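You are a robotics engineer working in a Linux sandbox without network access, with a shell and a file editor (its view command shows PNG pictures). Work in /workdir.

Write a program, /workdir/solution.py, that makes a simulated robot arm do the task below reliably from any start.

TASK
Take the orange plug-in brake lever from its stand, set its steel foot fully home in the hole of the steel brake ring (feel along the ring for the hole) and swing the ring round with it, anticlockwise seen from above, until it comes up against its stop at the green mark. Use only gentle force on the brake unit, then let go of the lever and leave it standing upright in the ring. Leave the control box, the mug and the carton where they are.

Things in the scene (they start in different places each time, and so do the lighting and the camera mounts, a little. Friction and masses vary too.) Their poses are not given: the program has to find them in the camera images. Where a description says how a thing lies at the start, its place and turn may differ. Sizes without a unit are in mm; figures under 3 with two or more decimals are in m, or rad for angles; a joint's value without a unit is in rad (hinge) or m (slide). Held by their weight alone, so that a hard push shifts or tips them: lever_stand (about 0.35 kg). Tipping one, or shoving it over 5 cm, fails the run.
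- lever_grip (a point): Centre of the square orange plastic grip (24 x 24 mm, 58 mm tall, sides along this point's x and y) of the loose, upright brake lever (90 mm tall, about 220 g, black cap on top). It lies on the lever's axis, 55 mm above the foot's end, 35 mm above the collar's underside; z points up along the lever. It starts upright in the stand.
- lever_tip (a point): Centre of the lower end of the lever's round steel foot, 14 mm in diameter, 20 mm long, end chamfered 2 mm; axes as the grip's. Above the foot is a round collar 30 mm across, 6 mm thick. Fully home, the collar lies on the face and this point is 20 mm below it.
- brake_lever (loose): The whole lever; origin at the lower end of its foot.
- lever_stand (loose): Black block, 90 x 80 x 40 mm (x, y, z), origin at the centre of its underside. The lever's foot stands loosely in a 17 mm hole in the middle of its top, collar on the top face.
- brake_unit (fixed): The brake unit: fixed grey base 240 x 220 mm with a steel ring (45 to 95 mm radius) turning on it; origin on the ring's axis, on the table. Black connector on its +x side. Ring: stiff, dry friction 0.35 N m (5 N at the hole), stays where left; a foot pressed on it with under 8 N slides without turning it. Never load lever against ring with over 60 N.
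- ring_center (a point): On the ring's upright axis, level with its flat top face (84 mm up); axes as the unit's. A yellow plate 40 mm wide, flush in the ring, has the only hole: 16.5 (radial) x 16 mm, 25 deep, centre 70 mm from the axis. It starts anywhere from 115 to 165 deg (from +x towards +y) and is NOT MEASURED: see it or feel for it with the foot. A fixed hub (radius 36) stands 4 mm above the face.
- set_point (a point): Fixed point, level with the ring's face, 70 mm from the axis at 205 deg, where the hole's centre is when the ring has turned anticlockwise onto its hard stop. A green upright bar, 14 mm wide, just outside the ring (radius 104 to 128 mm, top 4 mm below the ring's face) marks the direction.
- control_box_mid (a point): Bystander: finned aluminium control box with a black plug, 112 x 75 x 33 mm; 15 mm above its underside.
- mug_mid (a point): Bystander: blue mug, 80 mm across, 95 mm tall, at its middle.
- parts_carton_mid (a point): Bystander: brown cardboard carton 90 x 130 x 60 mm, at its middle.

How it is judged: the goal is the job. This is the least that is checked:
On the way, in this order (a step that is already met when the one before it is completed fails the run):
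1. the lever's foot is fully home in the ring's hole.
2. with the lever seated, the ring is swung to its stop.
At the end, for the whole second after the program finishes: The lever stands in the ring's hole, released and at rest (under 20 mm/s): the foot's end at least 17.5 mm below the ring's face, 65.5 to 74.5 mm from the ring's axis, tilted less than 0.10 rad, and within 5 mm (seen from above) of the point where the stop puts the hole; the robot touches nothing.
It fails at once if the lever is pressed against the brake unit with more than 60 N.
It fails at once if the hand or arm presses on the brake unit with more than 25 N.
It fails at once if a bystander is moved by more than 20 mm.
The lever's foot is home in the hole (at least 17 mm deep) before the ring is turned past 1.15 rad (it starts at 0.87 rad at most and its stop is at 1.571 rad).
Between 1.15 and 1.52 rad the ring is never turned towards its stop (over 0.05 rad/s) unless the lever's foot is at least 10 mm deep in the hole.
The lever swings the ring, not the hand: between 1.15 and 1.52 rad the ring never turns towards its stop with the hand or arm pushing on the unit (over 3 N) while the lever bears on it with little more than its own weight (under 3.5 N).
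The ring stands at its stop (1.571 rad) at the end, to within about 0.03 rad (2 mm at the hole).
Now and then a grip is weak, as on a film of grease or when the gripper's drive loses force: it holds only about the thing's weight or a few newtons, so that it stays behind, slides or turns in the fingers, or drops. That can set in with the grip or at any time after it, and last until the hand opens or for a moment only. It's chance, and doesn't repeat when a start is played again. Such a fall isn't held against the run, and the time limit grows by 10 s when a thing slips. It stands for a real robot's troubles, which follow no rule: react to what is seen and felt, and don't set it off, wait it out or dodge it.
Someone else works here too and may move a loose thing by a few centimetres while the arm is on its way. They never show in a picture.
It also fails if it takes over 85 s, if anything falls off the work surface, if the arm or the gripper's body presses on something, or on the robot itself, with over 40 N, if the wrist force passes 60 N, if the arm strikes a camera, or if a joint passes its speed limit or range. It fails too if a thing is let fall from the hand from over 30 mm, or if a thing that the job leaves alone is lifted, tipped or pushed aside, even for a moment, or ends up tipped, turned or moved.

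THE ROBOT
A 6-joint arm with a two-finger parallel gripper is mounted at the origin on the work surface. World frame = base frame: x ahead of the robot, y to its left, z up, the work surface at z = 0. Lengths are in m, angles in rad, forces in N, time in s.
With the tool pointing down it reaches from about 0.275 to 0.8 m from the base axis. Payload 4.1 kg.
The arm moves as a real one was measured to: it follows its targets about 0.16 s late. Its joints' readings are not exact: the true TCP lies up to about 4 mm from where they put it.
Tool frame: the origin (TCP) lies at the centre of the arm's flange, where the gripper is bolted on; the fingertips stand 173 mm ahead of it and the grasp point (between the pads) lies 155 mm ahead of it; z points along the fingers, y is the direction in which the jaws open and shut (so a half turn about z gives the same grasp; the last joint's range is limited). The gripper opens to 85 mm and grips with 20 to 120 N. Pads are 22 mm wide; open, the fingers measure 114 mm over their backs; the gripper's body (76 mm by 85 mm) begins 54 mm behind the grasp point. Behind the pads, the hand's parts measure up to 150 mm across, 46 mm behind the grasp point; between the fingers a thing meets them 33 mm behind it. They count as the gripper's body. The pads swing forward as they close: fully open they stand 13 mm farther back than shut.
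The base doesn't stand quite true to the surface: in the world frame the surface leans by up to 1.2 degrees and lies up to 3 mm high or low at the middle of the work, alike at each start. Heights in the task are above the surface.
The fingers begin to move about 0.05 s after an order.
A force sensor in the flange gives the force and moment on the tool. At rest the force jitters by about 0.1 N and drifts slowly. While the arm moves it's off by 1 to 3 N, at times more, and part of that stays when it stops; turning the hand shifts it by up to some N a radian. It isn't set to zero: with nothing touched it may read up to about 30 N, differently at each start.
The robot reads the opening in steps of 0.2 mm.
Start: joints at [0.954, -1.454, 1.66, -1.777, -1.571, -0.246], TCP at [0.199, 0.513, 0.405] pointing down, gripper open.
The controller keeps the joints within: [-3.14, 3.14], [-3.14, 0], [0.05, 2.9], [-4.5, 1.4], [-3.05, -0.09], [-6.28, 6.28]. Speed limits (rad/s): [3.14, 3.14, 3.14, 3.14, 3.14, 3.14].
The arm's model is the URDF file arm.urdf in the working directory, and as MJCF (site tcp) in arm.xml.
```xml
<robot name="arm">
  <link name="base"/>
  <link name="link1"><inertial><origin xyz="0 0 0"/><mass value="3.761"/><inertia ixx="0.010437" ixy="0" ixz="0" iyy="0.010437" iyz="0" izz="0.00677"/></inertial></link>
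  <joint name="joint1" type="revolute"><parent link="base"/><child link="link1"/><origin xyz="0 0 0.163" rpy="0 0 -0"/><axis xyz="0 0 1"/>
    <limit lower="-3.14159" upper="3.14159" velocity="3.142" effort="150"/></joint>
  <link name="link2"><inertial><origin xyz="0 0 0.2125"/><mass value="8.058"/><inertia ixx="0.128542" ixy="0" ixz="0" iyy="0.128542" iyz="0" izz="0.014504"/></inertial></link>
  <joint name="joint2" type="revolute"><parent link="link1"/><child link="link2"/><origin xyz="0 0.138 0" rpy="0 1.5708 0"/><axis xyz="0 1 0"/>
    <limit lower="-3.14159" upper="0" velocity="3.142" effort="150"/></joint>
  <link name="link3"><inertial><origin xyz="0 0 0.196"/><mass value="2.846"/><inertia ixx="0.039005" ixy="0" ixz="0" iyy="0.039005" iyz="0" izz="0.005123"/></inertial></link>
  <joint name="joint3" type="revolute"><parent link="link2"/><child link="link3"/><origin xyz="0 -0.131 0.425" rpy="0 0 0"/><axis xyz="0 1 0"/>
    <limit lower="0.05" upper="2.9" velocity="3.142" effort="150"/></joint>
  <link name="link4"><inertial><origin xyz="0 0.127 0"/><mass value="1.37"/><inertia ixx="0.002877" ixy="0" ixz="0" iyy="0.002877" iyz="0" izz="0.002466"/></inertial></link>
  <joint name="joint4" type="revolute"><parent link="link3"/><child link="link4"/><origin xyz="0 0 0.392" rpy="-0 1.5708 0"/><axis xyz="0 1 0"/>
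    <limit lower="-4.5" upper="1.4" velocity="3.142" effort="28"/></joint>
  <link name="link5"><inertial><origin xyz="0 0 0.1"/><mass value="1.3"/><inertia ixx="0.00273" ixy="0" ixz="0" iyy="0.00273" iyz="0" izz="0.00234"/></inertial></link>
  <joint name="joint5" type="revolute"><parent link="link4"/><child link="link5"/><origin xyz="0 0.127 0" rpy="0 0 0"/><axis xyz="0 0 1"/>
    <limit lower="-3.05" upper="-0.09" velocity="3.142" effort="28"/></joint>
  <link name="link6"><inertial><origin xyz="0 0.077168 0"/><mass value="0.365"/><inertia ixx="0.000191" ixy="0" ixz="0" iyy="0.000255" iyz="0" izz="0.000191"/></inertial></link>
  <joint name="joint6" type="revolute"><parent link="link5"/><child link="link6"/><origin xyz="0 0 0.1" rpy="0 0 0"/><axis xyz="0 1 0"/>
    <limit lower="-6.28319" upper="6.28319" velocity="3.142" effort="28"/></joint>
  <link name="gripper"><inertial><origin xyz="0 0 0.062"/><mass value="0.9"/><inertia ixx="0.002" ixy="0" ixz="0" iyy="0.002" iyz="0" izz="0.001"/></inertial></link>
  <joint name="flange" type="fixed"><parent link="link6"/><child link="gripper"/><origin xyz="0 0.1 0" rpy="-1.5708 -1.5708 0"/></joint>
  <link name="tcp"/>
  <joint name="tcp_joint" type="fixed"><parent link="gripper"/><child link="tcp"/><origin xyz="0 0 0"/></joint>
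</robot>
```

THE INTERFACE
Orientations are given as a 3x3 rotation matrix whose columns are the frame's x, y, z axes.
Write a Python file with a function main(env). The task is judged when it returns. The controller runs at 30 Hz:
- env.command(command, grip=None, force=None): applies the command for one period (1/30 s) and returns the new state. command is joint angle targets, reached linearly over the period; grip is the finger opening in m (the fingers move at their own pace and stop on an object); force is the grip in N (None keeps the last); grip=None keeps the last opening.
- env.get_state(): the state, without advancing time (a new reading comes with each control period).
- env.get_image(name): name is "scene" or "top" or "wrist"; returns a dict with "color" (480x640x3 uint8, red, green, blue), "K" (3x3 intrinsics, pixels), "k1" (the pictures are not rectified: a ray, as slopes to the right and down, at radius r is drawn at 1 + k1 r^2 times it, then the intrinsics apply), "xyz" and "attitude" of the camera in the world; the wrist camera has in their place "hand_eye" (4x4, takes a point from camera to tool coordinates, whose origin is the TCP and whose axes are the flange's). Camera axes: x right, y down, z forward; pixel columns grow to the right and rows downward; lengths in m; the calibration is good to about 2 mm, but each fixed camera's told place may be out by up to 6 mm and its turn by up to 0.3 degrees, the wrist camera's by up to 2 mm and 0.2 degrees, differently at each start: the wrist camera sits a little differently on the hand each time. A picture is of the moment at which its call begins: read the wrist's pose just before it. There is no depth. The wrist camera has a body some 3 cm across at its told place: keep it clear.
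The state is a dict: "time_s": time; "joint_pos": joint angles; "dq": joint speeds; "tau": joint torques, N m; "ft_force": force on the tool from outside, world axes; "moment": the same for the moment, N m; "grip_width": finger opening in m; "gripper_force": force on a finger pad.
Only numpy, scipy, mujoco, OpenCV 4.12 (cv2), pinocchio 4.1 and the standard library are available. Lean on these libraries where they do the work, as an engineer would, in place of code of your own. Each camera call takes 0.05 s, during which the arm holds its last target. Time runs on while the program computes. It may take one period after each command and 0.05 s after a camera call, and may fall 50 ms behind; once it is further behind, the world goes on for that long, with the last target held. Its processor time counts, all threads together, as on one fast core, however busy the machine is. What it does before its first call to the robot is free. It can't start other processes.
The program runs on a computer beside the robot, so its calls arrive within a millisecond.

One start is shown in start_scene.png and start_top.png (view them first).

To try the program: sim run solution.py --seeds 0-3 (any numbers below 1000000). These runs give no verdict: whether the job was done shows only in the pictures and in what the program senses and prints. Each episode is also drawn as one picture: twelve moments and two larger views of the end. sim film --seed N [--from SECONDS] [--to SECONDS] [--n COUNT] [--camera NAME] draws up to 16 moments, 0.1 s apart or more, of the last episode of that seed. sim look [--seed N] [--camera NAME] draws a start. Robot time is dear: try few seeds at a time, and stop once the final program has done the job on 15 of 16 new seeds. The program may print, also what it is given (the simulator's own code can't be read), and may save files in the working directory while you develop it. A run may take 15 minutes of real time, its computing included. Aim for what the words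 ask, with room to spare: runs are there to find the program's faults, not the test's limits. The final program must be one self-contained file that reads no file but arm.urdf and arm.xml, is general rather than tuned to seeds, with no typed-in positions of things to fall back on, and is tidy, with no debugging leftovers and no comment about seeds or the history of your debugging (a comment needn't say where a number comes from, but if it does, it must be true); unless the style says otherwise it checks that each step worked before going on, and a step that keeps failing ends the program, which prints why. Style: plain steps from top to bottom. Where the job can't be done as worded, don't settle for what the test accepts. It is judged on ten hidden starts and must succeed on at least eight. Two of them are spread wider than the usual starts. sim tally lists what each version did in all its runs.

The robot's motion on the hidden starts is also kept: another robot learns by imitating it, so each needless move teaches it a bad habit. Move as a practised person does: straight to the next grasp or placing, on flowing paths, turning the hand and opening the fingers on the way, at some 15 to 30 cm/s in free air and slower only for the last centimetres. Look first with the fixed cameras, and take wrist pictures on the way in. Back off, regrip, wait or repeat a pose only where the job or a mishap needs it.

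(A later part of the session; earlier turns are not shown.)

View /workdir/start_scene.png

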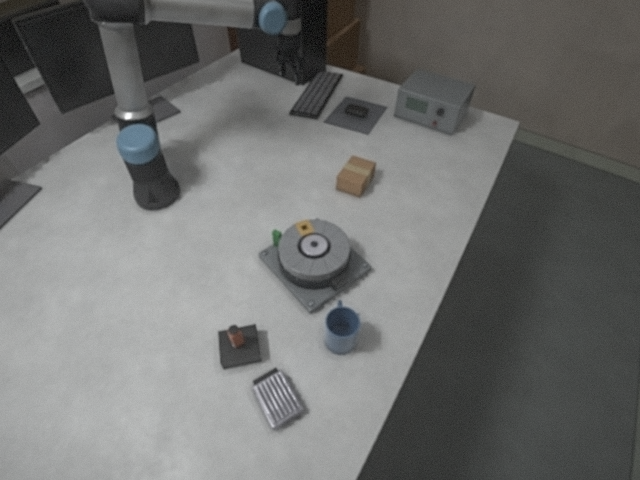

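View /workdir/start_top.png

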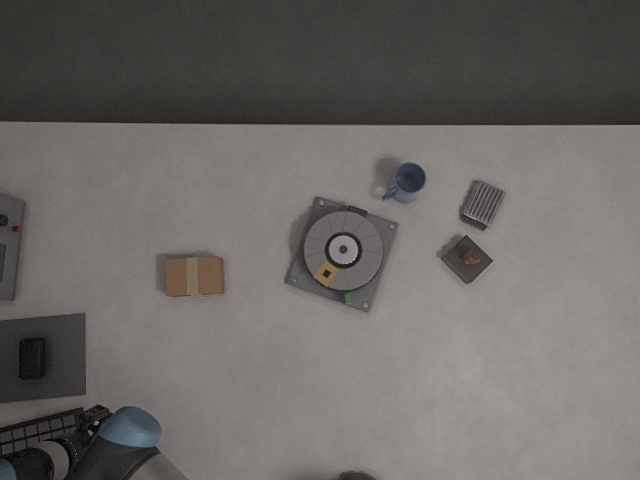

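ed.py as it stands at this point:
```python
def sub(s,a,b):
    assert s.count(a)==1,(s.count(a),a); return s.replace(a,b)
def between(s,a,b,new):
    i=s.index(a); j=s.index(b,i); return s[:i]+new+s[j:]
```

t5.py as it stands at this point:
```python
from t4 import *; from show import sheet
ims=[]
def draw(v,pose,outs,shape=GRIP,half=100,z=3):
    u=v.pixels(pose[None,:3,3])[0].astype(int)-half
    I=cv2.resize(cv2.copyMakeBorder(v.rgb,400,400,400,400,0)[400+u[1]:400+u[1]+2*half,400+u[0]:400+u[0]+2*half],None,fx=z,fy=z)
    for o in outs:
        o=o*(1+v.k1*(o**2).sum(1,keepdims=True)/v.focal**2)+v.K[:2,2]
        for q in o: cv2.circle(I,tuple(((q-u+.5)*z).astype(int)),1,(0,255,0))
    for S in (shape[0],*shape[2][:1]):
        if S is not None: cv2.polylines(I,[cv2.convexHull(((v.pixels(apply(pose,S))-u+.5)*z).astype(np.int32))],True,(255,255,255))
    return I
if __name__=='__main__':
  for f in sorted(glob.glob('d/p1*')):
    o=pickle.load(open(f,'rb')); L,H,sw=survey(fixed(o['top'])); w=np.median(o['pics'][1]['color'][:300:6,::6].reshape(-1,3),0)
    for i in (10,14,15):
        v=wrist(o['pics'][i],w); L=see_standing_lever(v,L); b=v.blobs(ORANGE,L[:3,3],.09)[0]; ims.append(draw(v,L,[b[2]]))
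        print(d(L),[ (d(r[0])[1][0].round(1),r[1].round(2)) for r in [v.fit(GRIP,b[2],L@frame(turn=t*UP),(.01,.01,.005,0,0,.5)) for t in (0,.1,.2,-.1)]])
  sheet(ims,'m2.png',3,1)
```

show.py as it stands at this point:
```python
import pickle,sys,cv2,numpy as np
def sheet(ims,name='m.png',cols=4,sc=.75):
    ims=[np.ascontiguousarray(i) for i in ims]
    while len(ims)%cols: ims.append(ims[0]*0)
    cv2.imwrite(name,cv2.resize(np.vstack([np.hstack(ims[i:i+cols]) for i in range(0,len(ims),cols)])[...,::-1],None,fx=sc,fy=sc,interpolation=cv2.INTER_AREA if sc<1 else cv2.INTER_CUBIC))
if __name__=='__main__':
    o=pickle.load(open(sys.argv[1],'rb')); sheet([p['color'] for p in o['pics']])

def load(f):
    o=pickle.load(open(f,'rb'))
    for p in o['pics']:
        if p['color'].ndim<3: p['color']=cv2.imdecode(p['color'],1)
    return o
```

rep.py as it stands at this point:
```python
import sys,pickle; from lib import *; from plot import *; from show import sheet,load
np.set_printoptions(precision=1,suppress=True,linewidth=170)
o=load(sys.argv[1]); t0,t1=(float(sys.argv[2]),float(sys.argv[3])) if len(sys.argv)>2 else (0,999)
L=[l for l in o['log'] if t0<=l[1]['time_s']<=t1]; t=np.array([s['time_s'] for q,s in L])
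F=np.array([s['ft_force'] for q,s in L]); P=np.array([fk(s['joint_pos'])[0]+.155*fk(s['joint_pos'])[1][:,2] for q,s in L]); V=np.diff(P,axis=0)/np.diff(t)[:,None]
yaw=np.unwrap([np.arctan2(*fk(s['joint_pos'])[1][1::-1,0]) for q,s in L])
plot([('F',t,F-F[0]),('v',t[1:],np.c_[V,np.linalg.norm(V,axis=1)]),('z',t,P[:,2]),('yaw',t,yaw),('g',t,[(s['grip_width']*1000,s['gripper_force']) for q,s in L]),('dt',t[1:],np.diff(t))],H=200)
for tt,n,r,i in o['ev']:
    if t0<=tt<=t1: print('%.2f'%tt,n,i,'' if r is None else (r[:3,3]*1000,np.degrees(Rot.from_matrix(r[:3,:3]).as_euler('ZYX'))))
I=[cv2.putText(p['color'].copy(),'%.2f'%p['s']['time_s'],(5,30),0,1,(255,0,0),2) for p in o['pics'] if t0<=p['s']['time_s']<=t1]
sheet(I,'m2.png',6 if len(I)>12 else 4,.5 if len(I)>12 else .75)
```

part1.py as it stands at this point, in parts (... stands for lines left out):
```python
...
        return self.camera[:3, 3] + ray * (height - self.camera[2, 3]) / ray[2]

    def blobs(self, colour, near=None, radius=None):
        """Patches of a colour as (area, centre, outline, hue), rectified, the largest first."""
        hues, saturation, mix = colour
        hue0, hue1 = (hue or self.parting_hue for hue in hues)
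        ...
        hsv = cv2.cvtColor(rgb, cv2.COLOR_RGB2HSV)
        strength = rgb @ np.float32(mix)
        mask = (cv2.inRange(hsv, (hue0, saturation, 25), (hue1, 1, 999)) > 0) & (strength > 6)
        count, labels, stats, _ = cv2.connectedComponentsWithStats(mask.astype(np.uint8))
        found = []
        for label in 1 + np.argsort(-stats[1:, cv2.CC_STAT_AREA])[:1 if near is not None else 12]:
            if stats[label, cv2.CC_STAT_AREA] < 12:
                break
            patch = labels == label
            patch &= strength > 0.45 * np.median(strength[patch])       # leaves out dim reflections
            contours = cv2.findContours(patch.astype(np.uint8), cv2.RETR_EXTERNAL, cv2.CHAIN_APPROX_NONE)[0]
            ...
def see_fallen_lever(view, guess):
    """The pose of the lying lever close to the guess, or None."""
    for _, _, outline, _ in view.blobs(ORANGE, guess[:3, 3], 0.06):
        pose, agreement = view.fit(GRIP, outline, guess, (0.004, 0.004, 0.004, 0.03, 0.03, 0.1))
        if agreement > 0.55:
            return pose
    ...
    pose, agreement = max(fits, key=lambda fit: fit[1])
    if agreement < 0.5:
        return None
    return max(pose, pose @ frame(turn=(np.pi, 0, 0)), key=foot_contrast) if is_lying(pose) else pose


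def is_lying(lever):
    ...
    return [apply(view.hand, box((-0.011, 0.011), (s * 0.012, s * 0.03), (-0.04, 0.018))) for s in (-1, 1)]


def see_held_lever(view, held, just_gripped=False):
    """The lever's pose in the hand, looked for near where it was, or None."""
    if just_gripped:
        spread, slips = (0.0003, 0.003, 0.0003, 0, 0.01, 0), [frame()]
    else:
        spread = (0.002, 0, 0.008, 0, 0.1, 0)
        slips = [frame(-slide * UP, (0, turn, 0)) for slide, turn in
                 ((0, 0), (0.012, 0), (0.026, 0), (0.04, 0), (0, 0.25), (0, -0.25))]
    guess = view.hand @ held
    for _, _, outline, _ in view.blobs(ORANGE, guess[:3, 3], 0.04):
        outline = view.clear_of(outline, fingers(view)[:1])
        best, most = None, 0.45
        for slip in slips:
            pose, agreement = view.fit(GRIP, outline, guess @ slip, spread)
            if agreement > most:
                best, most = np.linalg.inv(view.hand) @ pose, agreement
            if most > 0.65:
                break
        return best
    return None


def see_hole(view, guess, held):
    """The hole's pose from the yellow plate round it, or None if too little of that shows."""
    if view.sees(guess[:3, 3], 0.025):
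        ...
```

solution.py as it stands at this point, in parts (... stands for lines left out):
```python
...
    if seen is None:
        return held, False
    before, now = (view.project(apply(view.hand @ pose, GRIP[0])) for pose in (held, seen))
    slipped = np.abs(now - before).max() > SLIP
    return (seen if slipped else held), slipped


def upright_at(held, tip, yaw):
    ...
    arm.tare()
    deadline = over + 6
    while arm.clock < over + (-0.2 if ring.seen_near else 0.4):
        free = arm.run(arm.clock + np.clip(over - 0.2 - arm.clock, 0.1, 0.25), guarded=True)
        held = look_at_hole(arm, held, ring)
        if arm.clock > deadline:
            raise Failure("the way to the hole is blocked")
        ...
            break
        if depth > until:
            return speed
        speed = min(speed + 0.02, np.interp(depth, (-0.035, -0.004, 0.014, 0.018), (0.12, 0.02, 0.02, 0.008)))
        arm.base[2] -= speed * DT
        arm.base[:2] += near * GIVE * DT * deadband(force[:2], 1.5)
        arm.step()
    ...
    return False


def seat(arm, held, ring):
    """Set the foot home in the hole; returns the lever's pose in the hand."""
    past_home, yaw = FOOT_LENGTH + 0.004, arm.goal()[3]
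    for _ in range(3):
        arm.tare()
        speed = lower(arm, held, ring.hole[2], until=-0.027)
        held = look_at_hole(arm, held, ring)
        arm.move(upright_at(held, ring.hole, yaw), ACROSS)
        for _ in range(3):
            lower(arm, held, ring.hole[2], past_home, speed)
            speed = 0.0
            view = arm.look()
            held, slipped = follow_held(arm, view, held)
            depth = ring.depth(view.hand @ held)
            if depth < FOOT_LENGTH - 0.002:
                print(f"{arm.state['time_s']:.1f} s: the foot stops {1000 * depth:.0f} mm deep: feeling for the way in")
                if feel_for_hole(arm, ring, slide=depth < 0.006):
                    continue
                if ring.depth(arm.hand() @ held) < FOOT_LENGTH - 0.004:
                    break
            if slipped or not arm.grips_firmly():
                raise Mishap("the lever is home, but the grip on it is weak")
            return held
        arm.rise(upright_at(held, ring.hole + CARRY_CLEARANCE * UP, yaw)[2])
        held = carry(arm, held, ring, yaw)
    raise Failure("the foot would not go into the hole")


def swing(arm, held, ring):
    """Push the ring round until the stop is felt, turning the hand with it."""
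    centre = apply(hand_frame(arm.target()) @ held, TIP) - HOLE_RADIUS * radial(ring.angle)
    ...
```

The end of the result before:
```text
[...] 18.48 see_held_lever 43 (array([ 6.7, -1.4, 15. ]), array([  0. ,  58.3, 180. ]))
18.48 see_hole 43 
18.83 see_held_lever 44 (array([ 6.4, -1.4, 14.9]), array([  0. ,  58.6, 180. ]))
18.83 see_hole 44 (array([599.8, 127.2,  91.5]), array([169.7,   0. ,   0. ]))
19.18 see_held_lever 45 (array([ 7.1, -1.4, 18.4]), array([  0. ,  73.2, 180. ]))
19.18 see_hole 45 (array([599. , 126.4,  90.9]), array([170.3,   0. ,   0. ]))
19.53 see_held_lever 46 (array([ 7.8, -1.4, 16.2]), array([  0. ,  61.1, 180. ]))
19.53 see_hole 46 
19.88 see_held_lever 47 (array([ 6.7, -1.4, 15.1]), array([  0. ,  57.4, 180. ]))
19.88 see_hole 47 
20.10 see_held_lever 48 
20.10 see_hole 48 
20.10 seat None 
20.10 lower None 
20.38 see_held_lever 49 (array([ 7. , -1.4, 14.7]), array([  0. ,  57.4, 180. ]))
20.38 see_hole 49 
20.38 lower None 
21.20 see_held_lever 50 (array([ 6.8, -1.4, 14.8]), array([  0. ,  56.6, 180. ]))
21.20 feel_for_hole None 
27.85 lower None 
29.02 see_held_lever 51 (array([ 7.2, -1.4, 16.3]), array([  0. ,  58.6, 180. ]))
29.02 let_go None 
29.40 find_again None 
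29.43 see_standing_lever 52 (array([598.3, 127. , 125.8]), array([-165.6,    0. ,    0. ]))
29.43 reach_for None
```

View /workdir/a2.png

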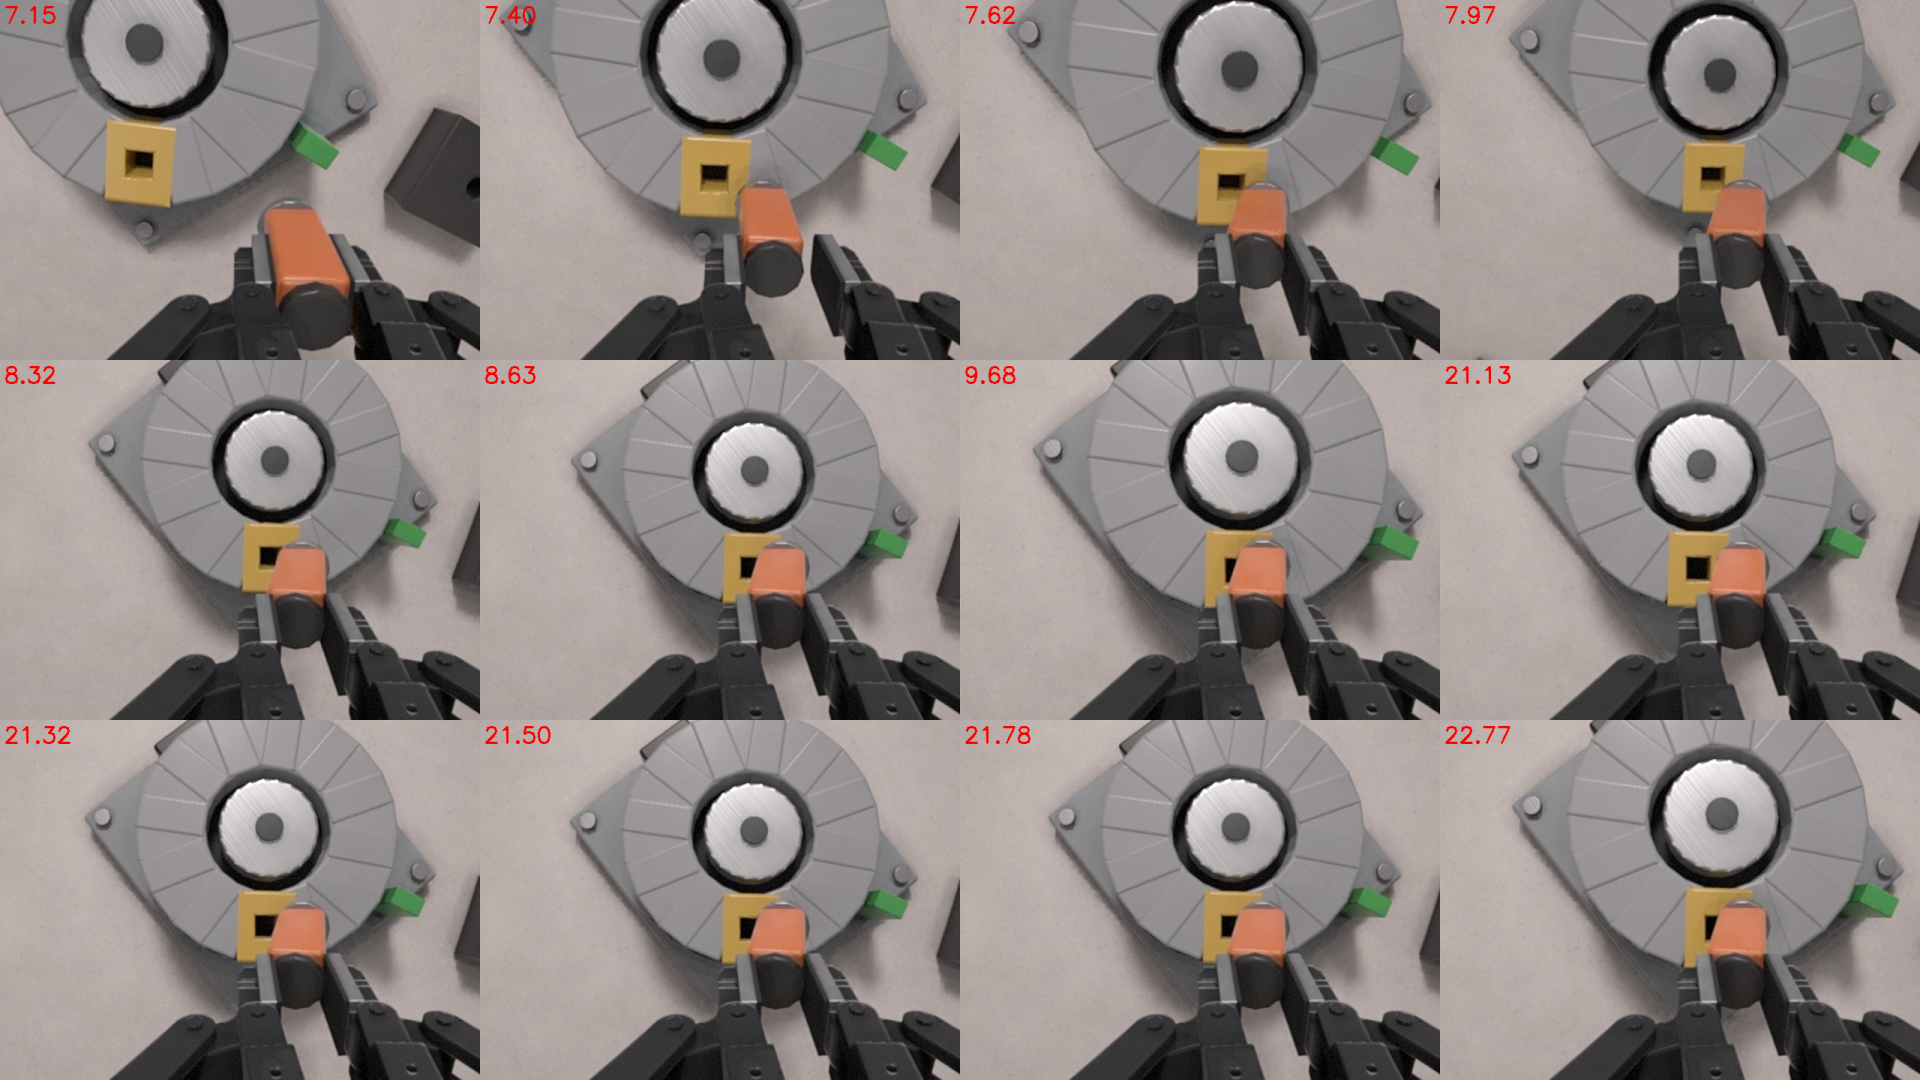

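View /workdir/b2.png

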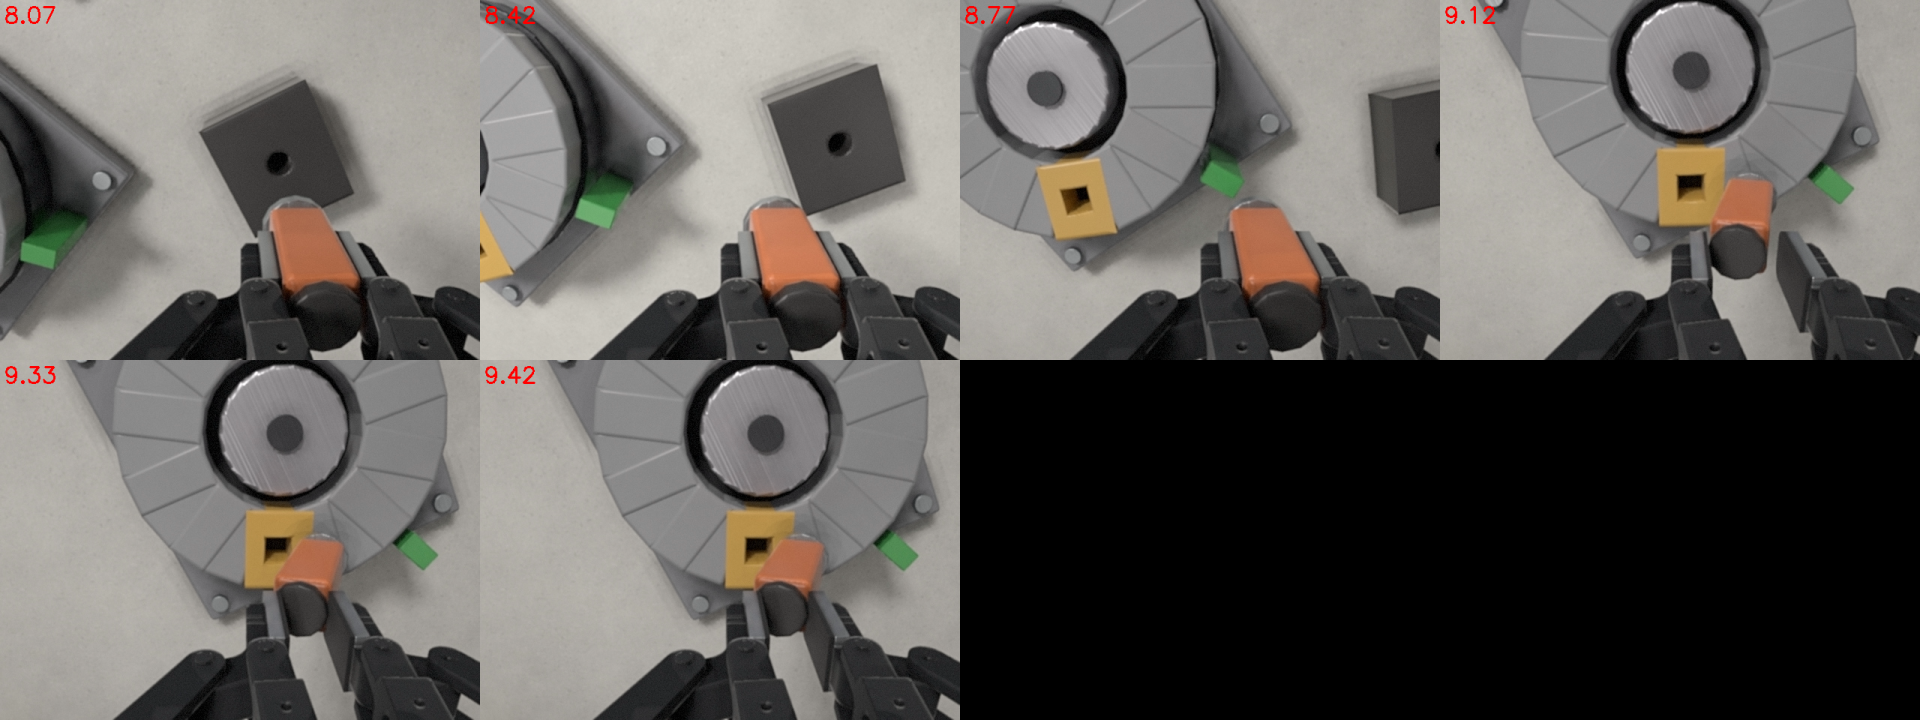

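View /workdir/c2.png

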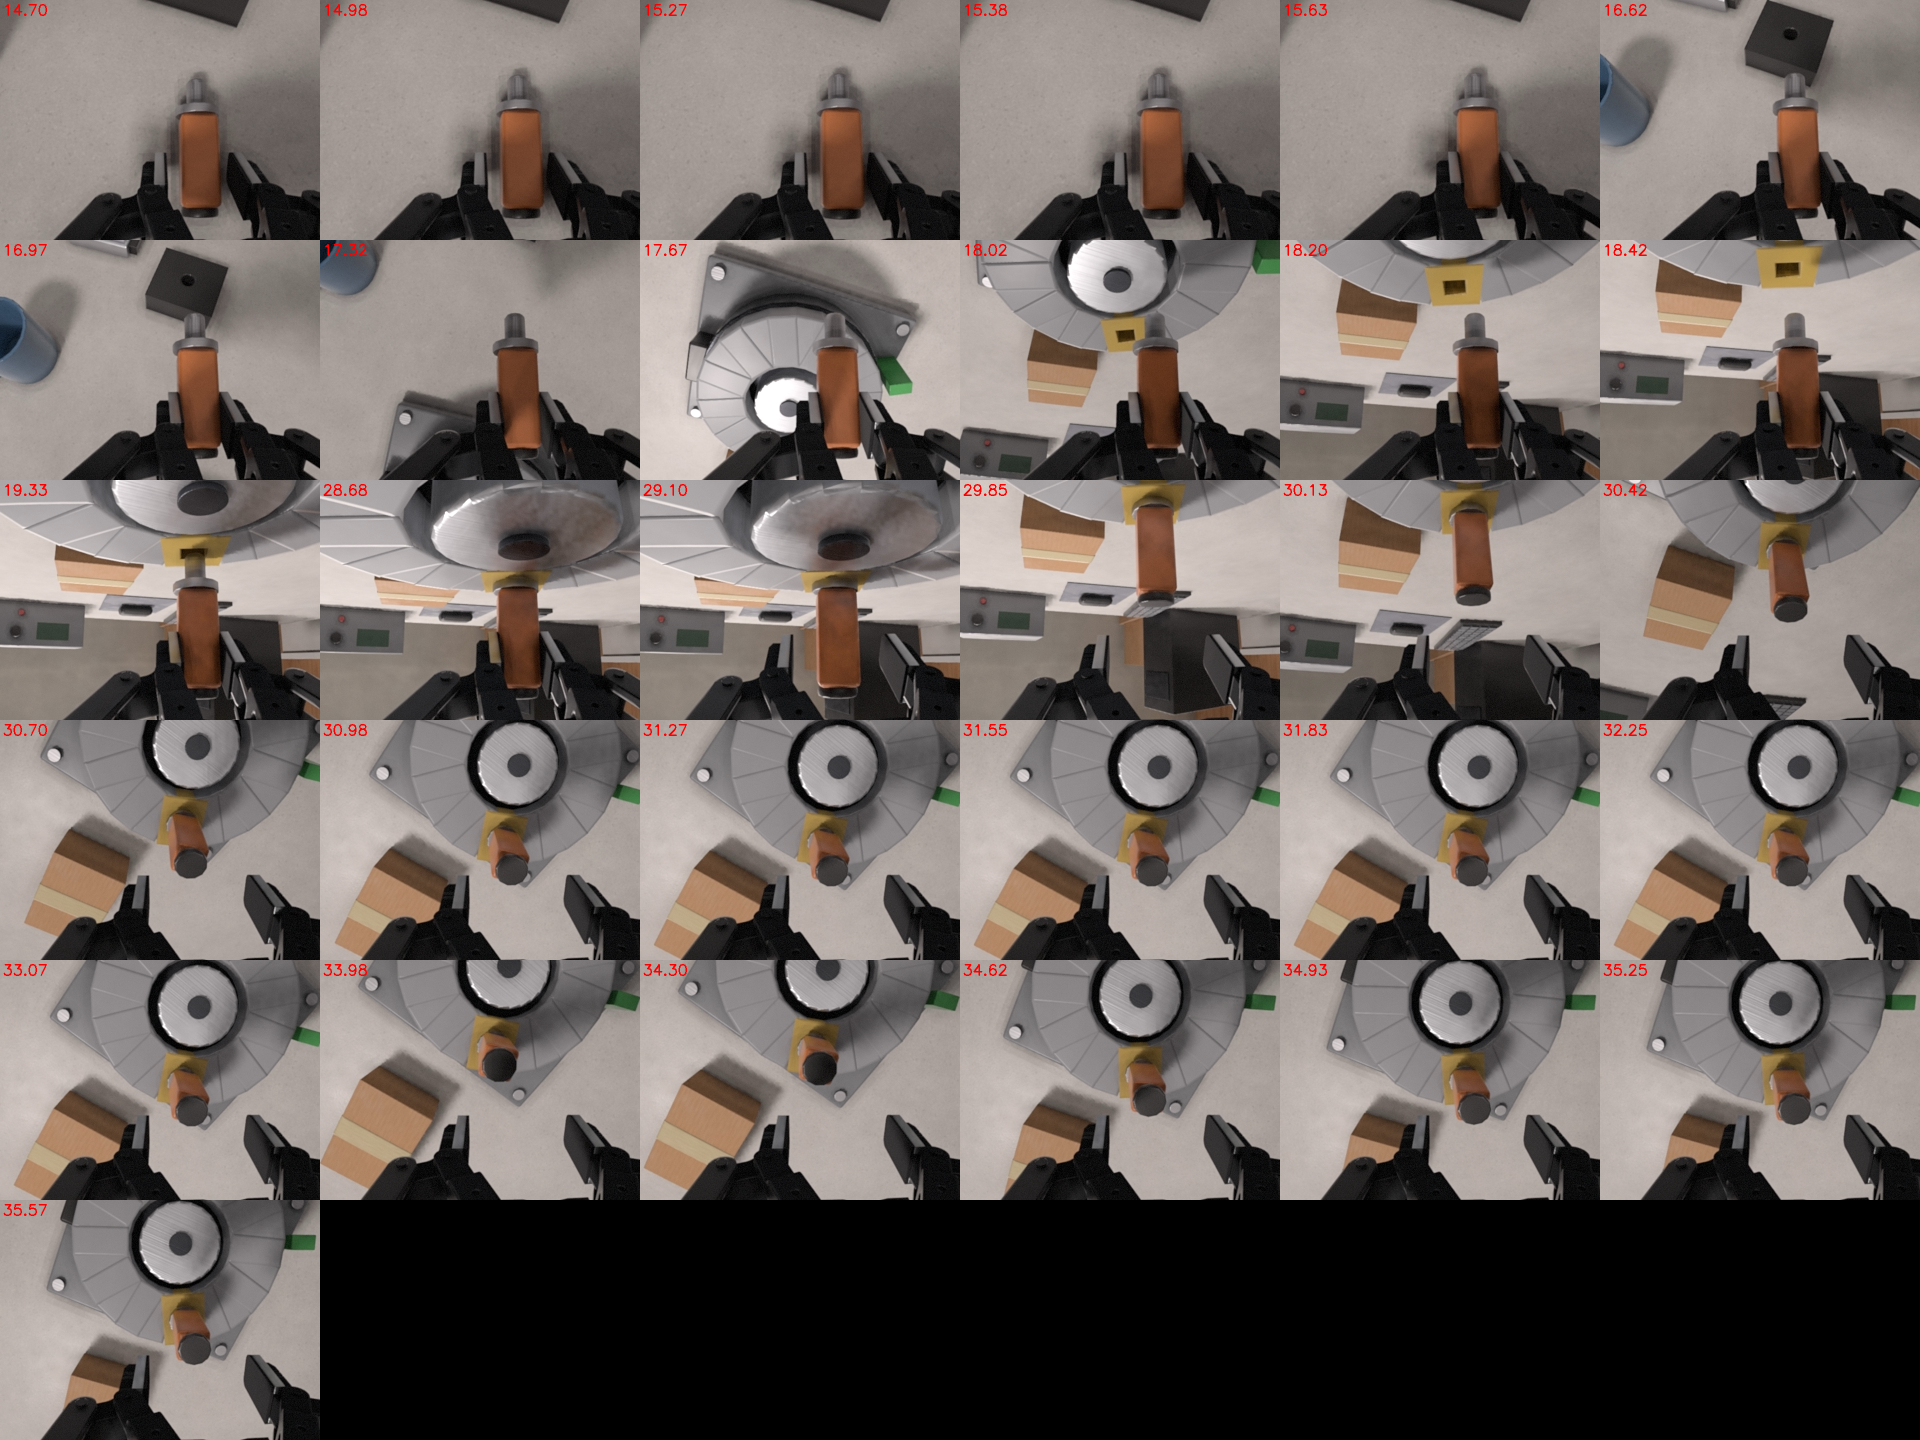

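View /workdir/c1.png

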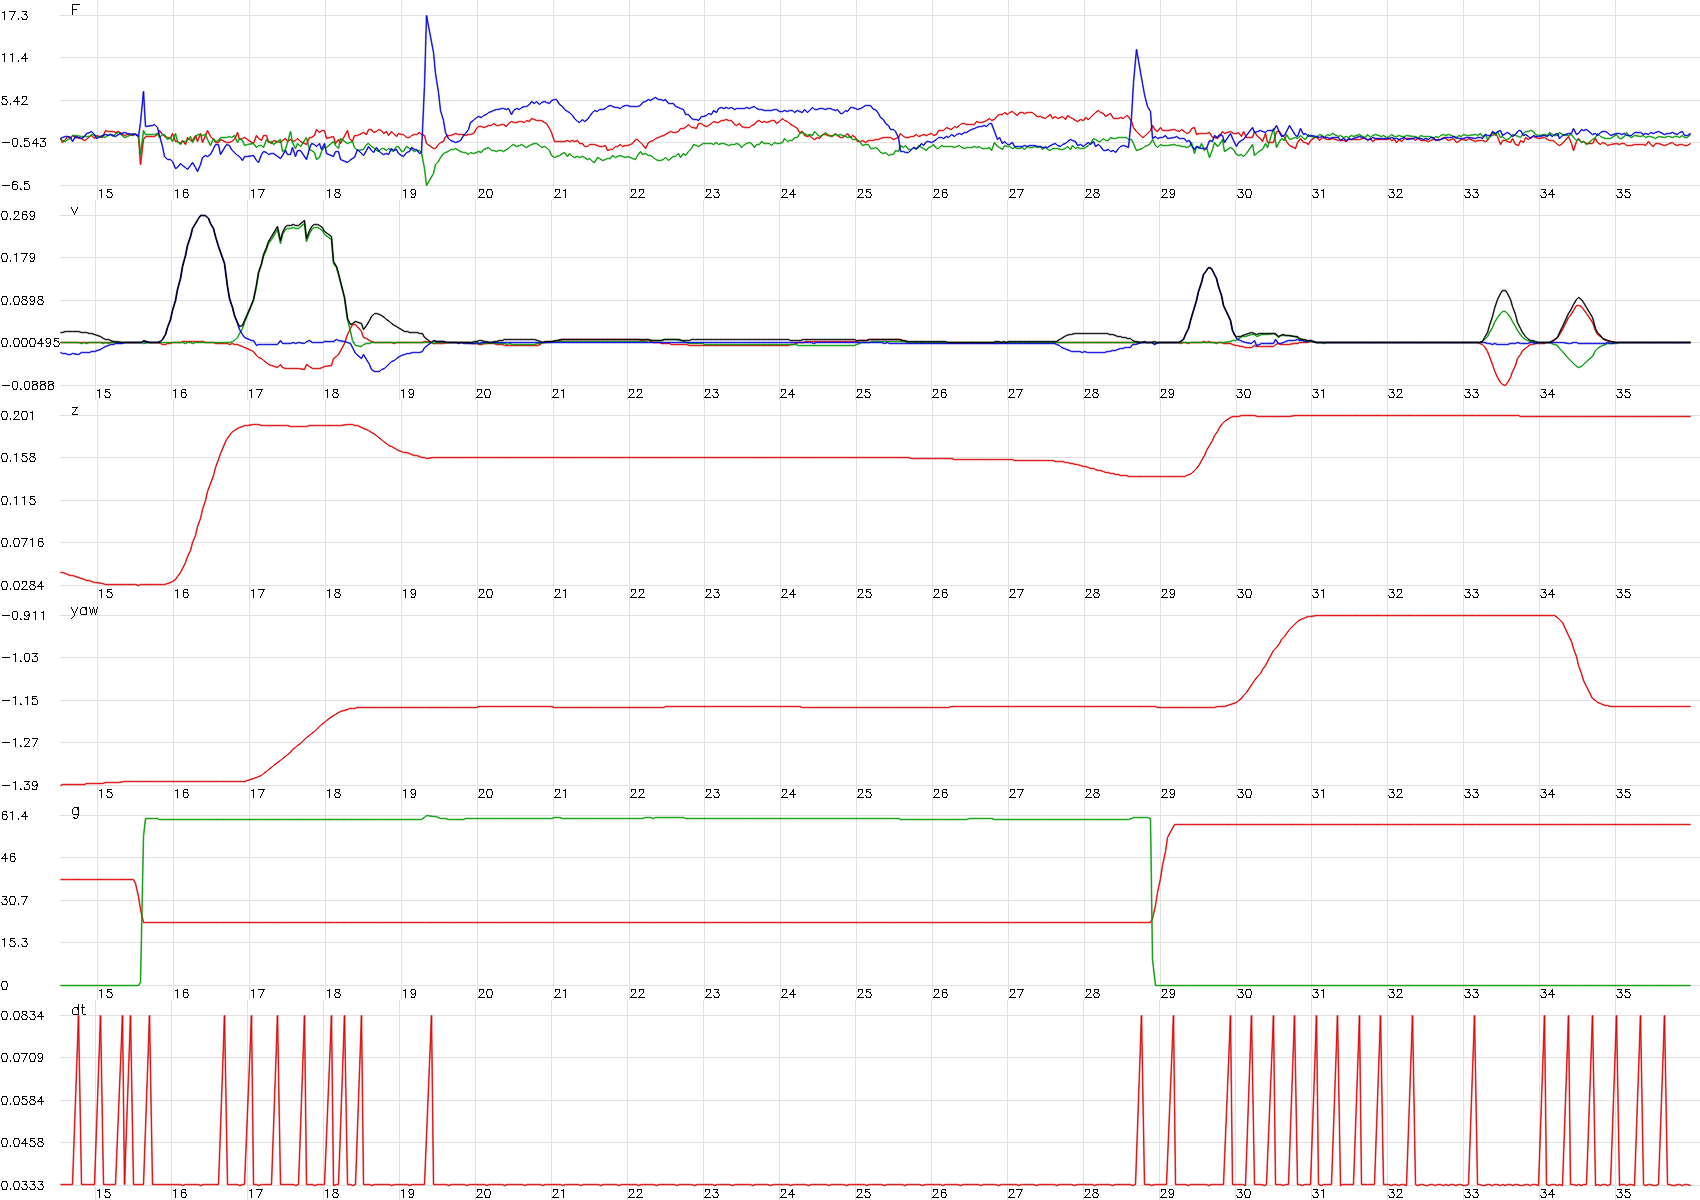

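```bash
cd /workdir; python3 - <<'E'
from ed import *
s=open('part1.py').read()
s=sub(s,"BUMP = 10 ","BUMP = 12 ")
s=sub(s,'''"""Patches of a colour as (area, centre, outline, hue), rectified, the largest first."""''','''"""Patches of a colour as (area, centre, outline, hue), rectified: the largest few, or the nearest to a point."""''')
s=between(s,"        count, labels, stats, _ =","            patch = labels == label",'''        _, labels, stats, centres = cv2.connectedComponentsWithStats(mask.astype(np.uint8))
        areas = stats[:, cv2.CC_STAT_AREA]
        least = 12 if near is None else max(12, (0.01 * self.scale(near)) ** 2)
        chosen = [label for label in 1 + np.argsort(-areas[1:])[:12] if areas[label] >= least]
        if near is not None:
            chosen = sorted(chosen, key=lambda label: np.linalg.norm(centres[label] + low - middle))[:1]
        found = []
        for label in chosen:
''')
s=sub(s,"(0.004, 0.004, 0.004, 0.03, 0.03, 0.1))","(0.004, 0.004, 0.004, 0.03, 0, 0))")
s=sub(s,"""    return max(pose, pose @ frame(turn=(np.pi, 0, 0)), key=foot_contrast) if is_lying(pose) else pose
""","""    if is_lying(pose):
        pose = max(pose, pose @ frame(turn=(np.pi, 0, 0)), key=foot_contrast)
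        if abs(pose[2, 2]) < 0.2:           # on a level surface it rests on the collar and the far end of the grip
            pose = frame(pose[:3, 3], heading(pose[:3, 2]) * UP) @ frame(turn=(0, np.pi / 2 + 0.05, 0))
    return pose
""")
s=between(s,"def see_held_lever","def see_hole",'''def see_held_lever(view, held, just_gripped=False):
    """The lever's pose in the hand, or None. It is taken to be where it was unless the picture says otherwise."""
    guess = view.hand @ held
    for _, _, outline, _ in view.blobs(ORANGE, guess[:3, 3], 0.04):
        outline = view.clear_of(outline, fingers(view)[:1])
        if just_gripped:
            pose, agreement = view.fit(GRIP, outline, guess, (0.0003, 0.003, 0.0003, 0, 0, 0))
            return np.linalg.inv(view.hand) @ pose if agreement > 0.45 else None
        unmoved = view.fit(GRIP, outline, guess, np.zeros(6), FINE[:1])[1]
        best, most = (held, unmoved + 0.15) if unmoved > 0.35 else (None, 0.45)
        for slide, turn in ((0, 0), (0.012, 0), (0.026, 0), (0.04, 0), (0, 0.25), (0, -0.25)):
            if most > 0.7:
                break
            loose = held[2, 3] + slide > 0.04           # held by its very top it can also lean sideways
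            spread = (0.002, 0.003 * loose, 0.008, 0.1 * loose, 0.1, 0)
            pose, agreement = view.fit(GRIP, outline, guess @ frame(-slide * UP, (0, turn, 0)), spread)
            if agreement > most:
                best, most = np.linalg.inv(view.hand) @ pose, agreement
        return best
    return None


''')
open('part1.py','w').write(s)
s=open('part2.py').read()
s=sub(s,"""    slipped = np.abs(now - before).max() > SLIP
    return (seen if slipped else held), slipped
""","""    slipped = np.abs(now - before).max() > SLIP
    return (seen if slipped else held), slipped
""")
s=sub(s,"""        free = arm.run(arm.clock + np.clip(over - 0.2 - arm.clock, 0.1, 0.25), guarded=True)
""","""        between_looks = 0.25 if arm.grips_firmly() else 0.1
        free = arm.run(arm.clock + np.clip(over - 0.2 - arm.clock, 0.1, between_looks), guarded=True)
""")
s=sub(s,"""        speed = min(speed + 0.02, np.interp(depth, (-0.035, -0.004, 0.014, 0.018), (0.12, 0.02, 0.02, 0.008)))
""","""        fast = 0.12 if arm.grip_force == GRIP_FORCE else 0.02       # after a weak grip the tip may hang lower
        speed = min(speed + 0.02, np.interp(depth, (-0.035, -0.004, 0.014, 0.018), (fast, 0.02, 0.02, 0.008)))
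""")
s=between(s,"def seat(","def swing(",'''def seat(arm, held, ring):
    """Set the foot home in the hole; returns the lever's pose in the hand."""
    arm.tare()
    speed = lower(arm, held, ring.hole[2], until=-0.027)
    held = look_at_hole(arm, held, ring)
    arm.move(upright_at(held, ring.hole, arm.goal()[3]), ACROSS)
    for _ in range(4):
        lower(arm, held, ring.hole[2], FOOT_LENGTH + 0.004, speed)
        view, speed = arm.look(), 0.0
        held, slipped = follow_held(arm, view, held)
        depth = ring.depth(view.hand @ held)
        if depth < FOOT_LENGTH - 0.002:
            print(f"{arm.state['time_s']:.1f} s: the foot stops {1000 * depth:.0f} mm deep: feeling for the way in")
            if feel_for_hole(arm, ring, slide=depth < 0.006):
                continue
            if ring.depth(arm.hand() @ held) < FOOT_LENGTH - 0.004:
                break
        if slipped or not arm.grips_firmly():
            raise Mishap("the lever is home, but the grip on it is weak")
        return held
    raise Mishap("the foot does not go home with this grip")


''')
open('part2.py','w').write(s)
E
cat > t10.py <<'E'
from t5 import *; from show import load; import sys
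for f in sys.argv[1:]:
    o=load(f); P=o['pics']; w=np.median(P[0]['color'][:320:8,::8].reshape(-1,3),0); L,H,sw,ph=survey(fixed(P[1])); held=None; out=[]; new=False; T=0
    for t,n,r,i in o['ev']:
        if n=='close_on': new=True
        if n!='see_held_lever': continue
        v=wrist(P[i],w,ph-7)
        if new: held=r; new=False; out.append('|'); continue
        t0=time.process_time(); x=see_held_lever(v,held); T=max(T,time.process_time()-t0)
        if x is None: out.append('None')
        elif x is held: out.append('.')
        else:
            a,b=(v.project(apply(v.hand@p,GRIP[0])) for p in (held,x)); px=np.abs(a-b).max(); out.append('[%.1f %.0fpx %s %s]'%(t,px,*d(x)))
            if px>3.5: held=x
    print(f[-12:-4],round(T,2),*out)
E
python3 t10.py d/r_21[2-6]* d/r_22574527.pkl d/r_22571956.pkl; python3 rep.py d/r_22571956.pkl 4.5 7.5 >/dev/null
```

View /workdir/m.png

```text
21213679 0.02 | . . . . . . . . . . .
21215344 0.02 | . . . . . . . . . . . .
21218770 0.02 | . . . . . . . . . . . .
21219323 0.01 | . . . . . . . . . . . .
21306655 0.03 | [5.3 38px [ 0.15 -0.41 21.65] [  0.     0.06 180.  ]] [5.5 13px [-0.3  -0.41 28.31] [  0.     0.04 180.  ]] | . . . . . . . . . . . .
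21336252 0.03 | [5.5 36px [ 0.36 -0.19 19.13] [  0.    -0.43 180.  ]] [5.8 16px [-0.07 -0.19 26.84] [  0.    -0.35 180.  ]] | . . . . . . . . . . . . . . .
21443614 0.02 | . . . . . . . . . . . .
21447479 0.02 | . . . . . . . . . . . .
21468945 0.02 | . . . . . . . . . .
21472151 0.02 | . . . . . . . . . . . .
21504927 0.02 | . . . . . . . . . . .
21508098 0.02 | . . . . . . . . . . .
21539487 0.02 | . . . . . . . . . . . .
21554518 0.01 | . . . . . . . . . . .
21567784 0.02 | . . . . . . . . .
21599890 0.01 | . . . . . . . . . . . .
21625609 0.01 | . . . . . . . . . . . .
21640823 0.03 | . [6.0 4px [0.22 0.63 7.33] [  0.    -0.82 180.  ]] [6.2 3px [0.02 0.63 8.51] [  0.    -1.28 180.  ]] | . . . . . . . . . . . .
22574527 0.08 | . . . . . [7.4 72px [-3.88 -1.64 44.56] [  0.04   1.23 178.05]] [7.6 25px [-4.86  4.77 49.22] [  0.16  -1.74 168.51]] . . . . . . . . . . . . .
22571956 0.11 | [5.3 15px [-0.97  0.63 13.45] [  0.    -0.68 180.  ]] | . . . . . [9.1 95px [-0.71  7.54 51.15] [ -0.55   0.06 165.39]] [9.3 13px [-1.69 11.25 54.73] [ -0.41  -0.32 160.83]] . . [21.1 2px [-2.12 11.41 54.66] [ -0.16  -1.06 160.28]] [21.1 3px [-2.32 11.6  54.86] [ -0.05  -1.38 160.01]] . . [33.0 6px [-2.42 11.66 53.58] [  0.3   -2.37 159.33]] [44.7 9px [-2.54 11.66 58.5 ] [ -0.88   1.09 161.22]]
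```

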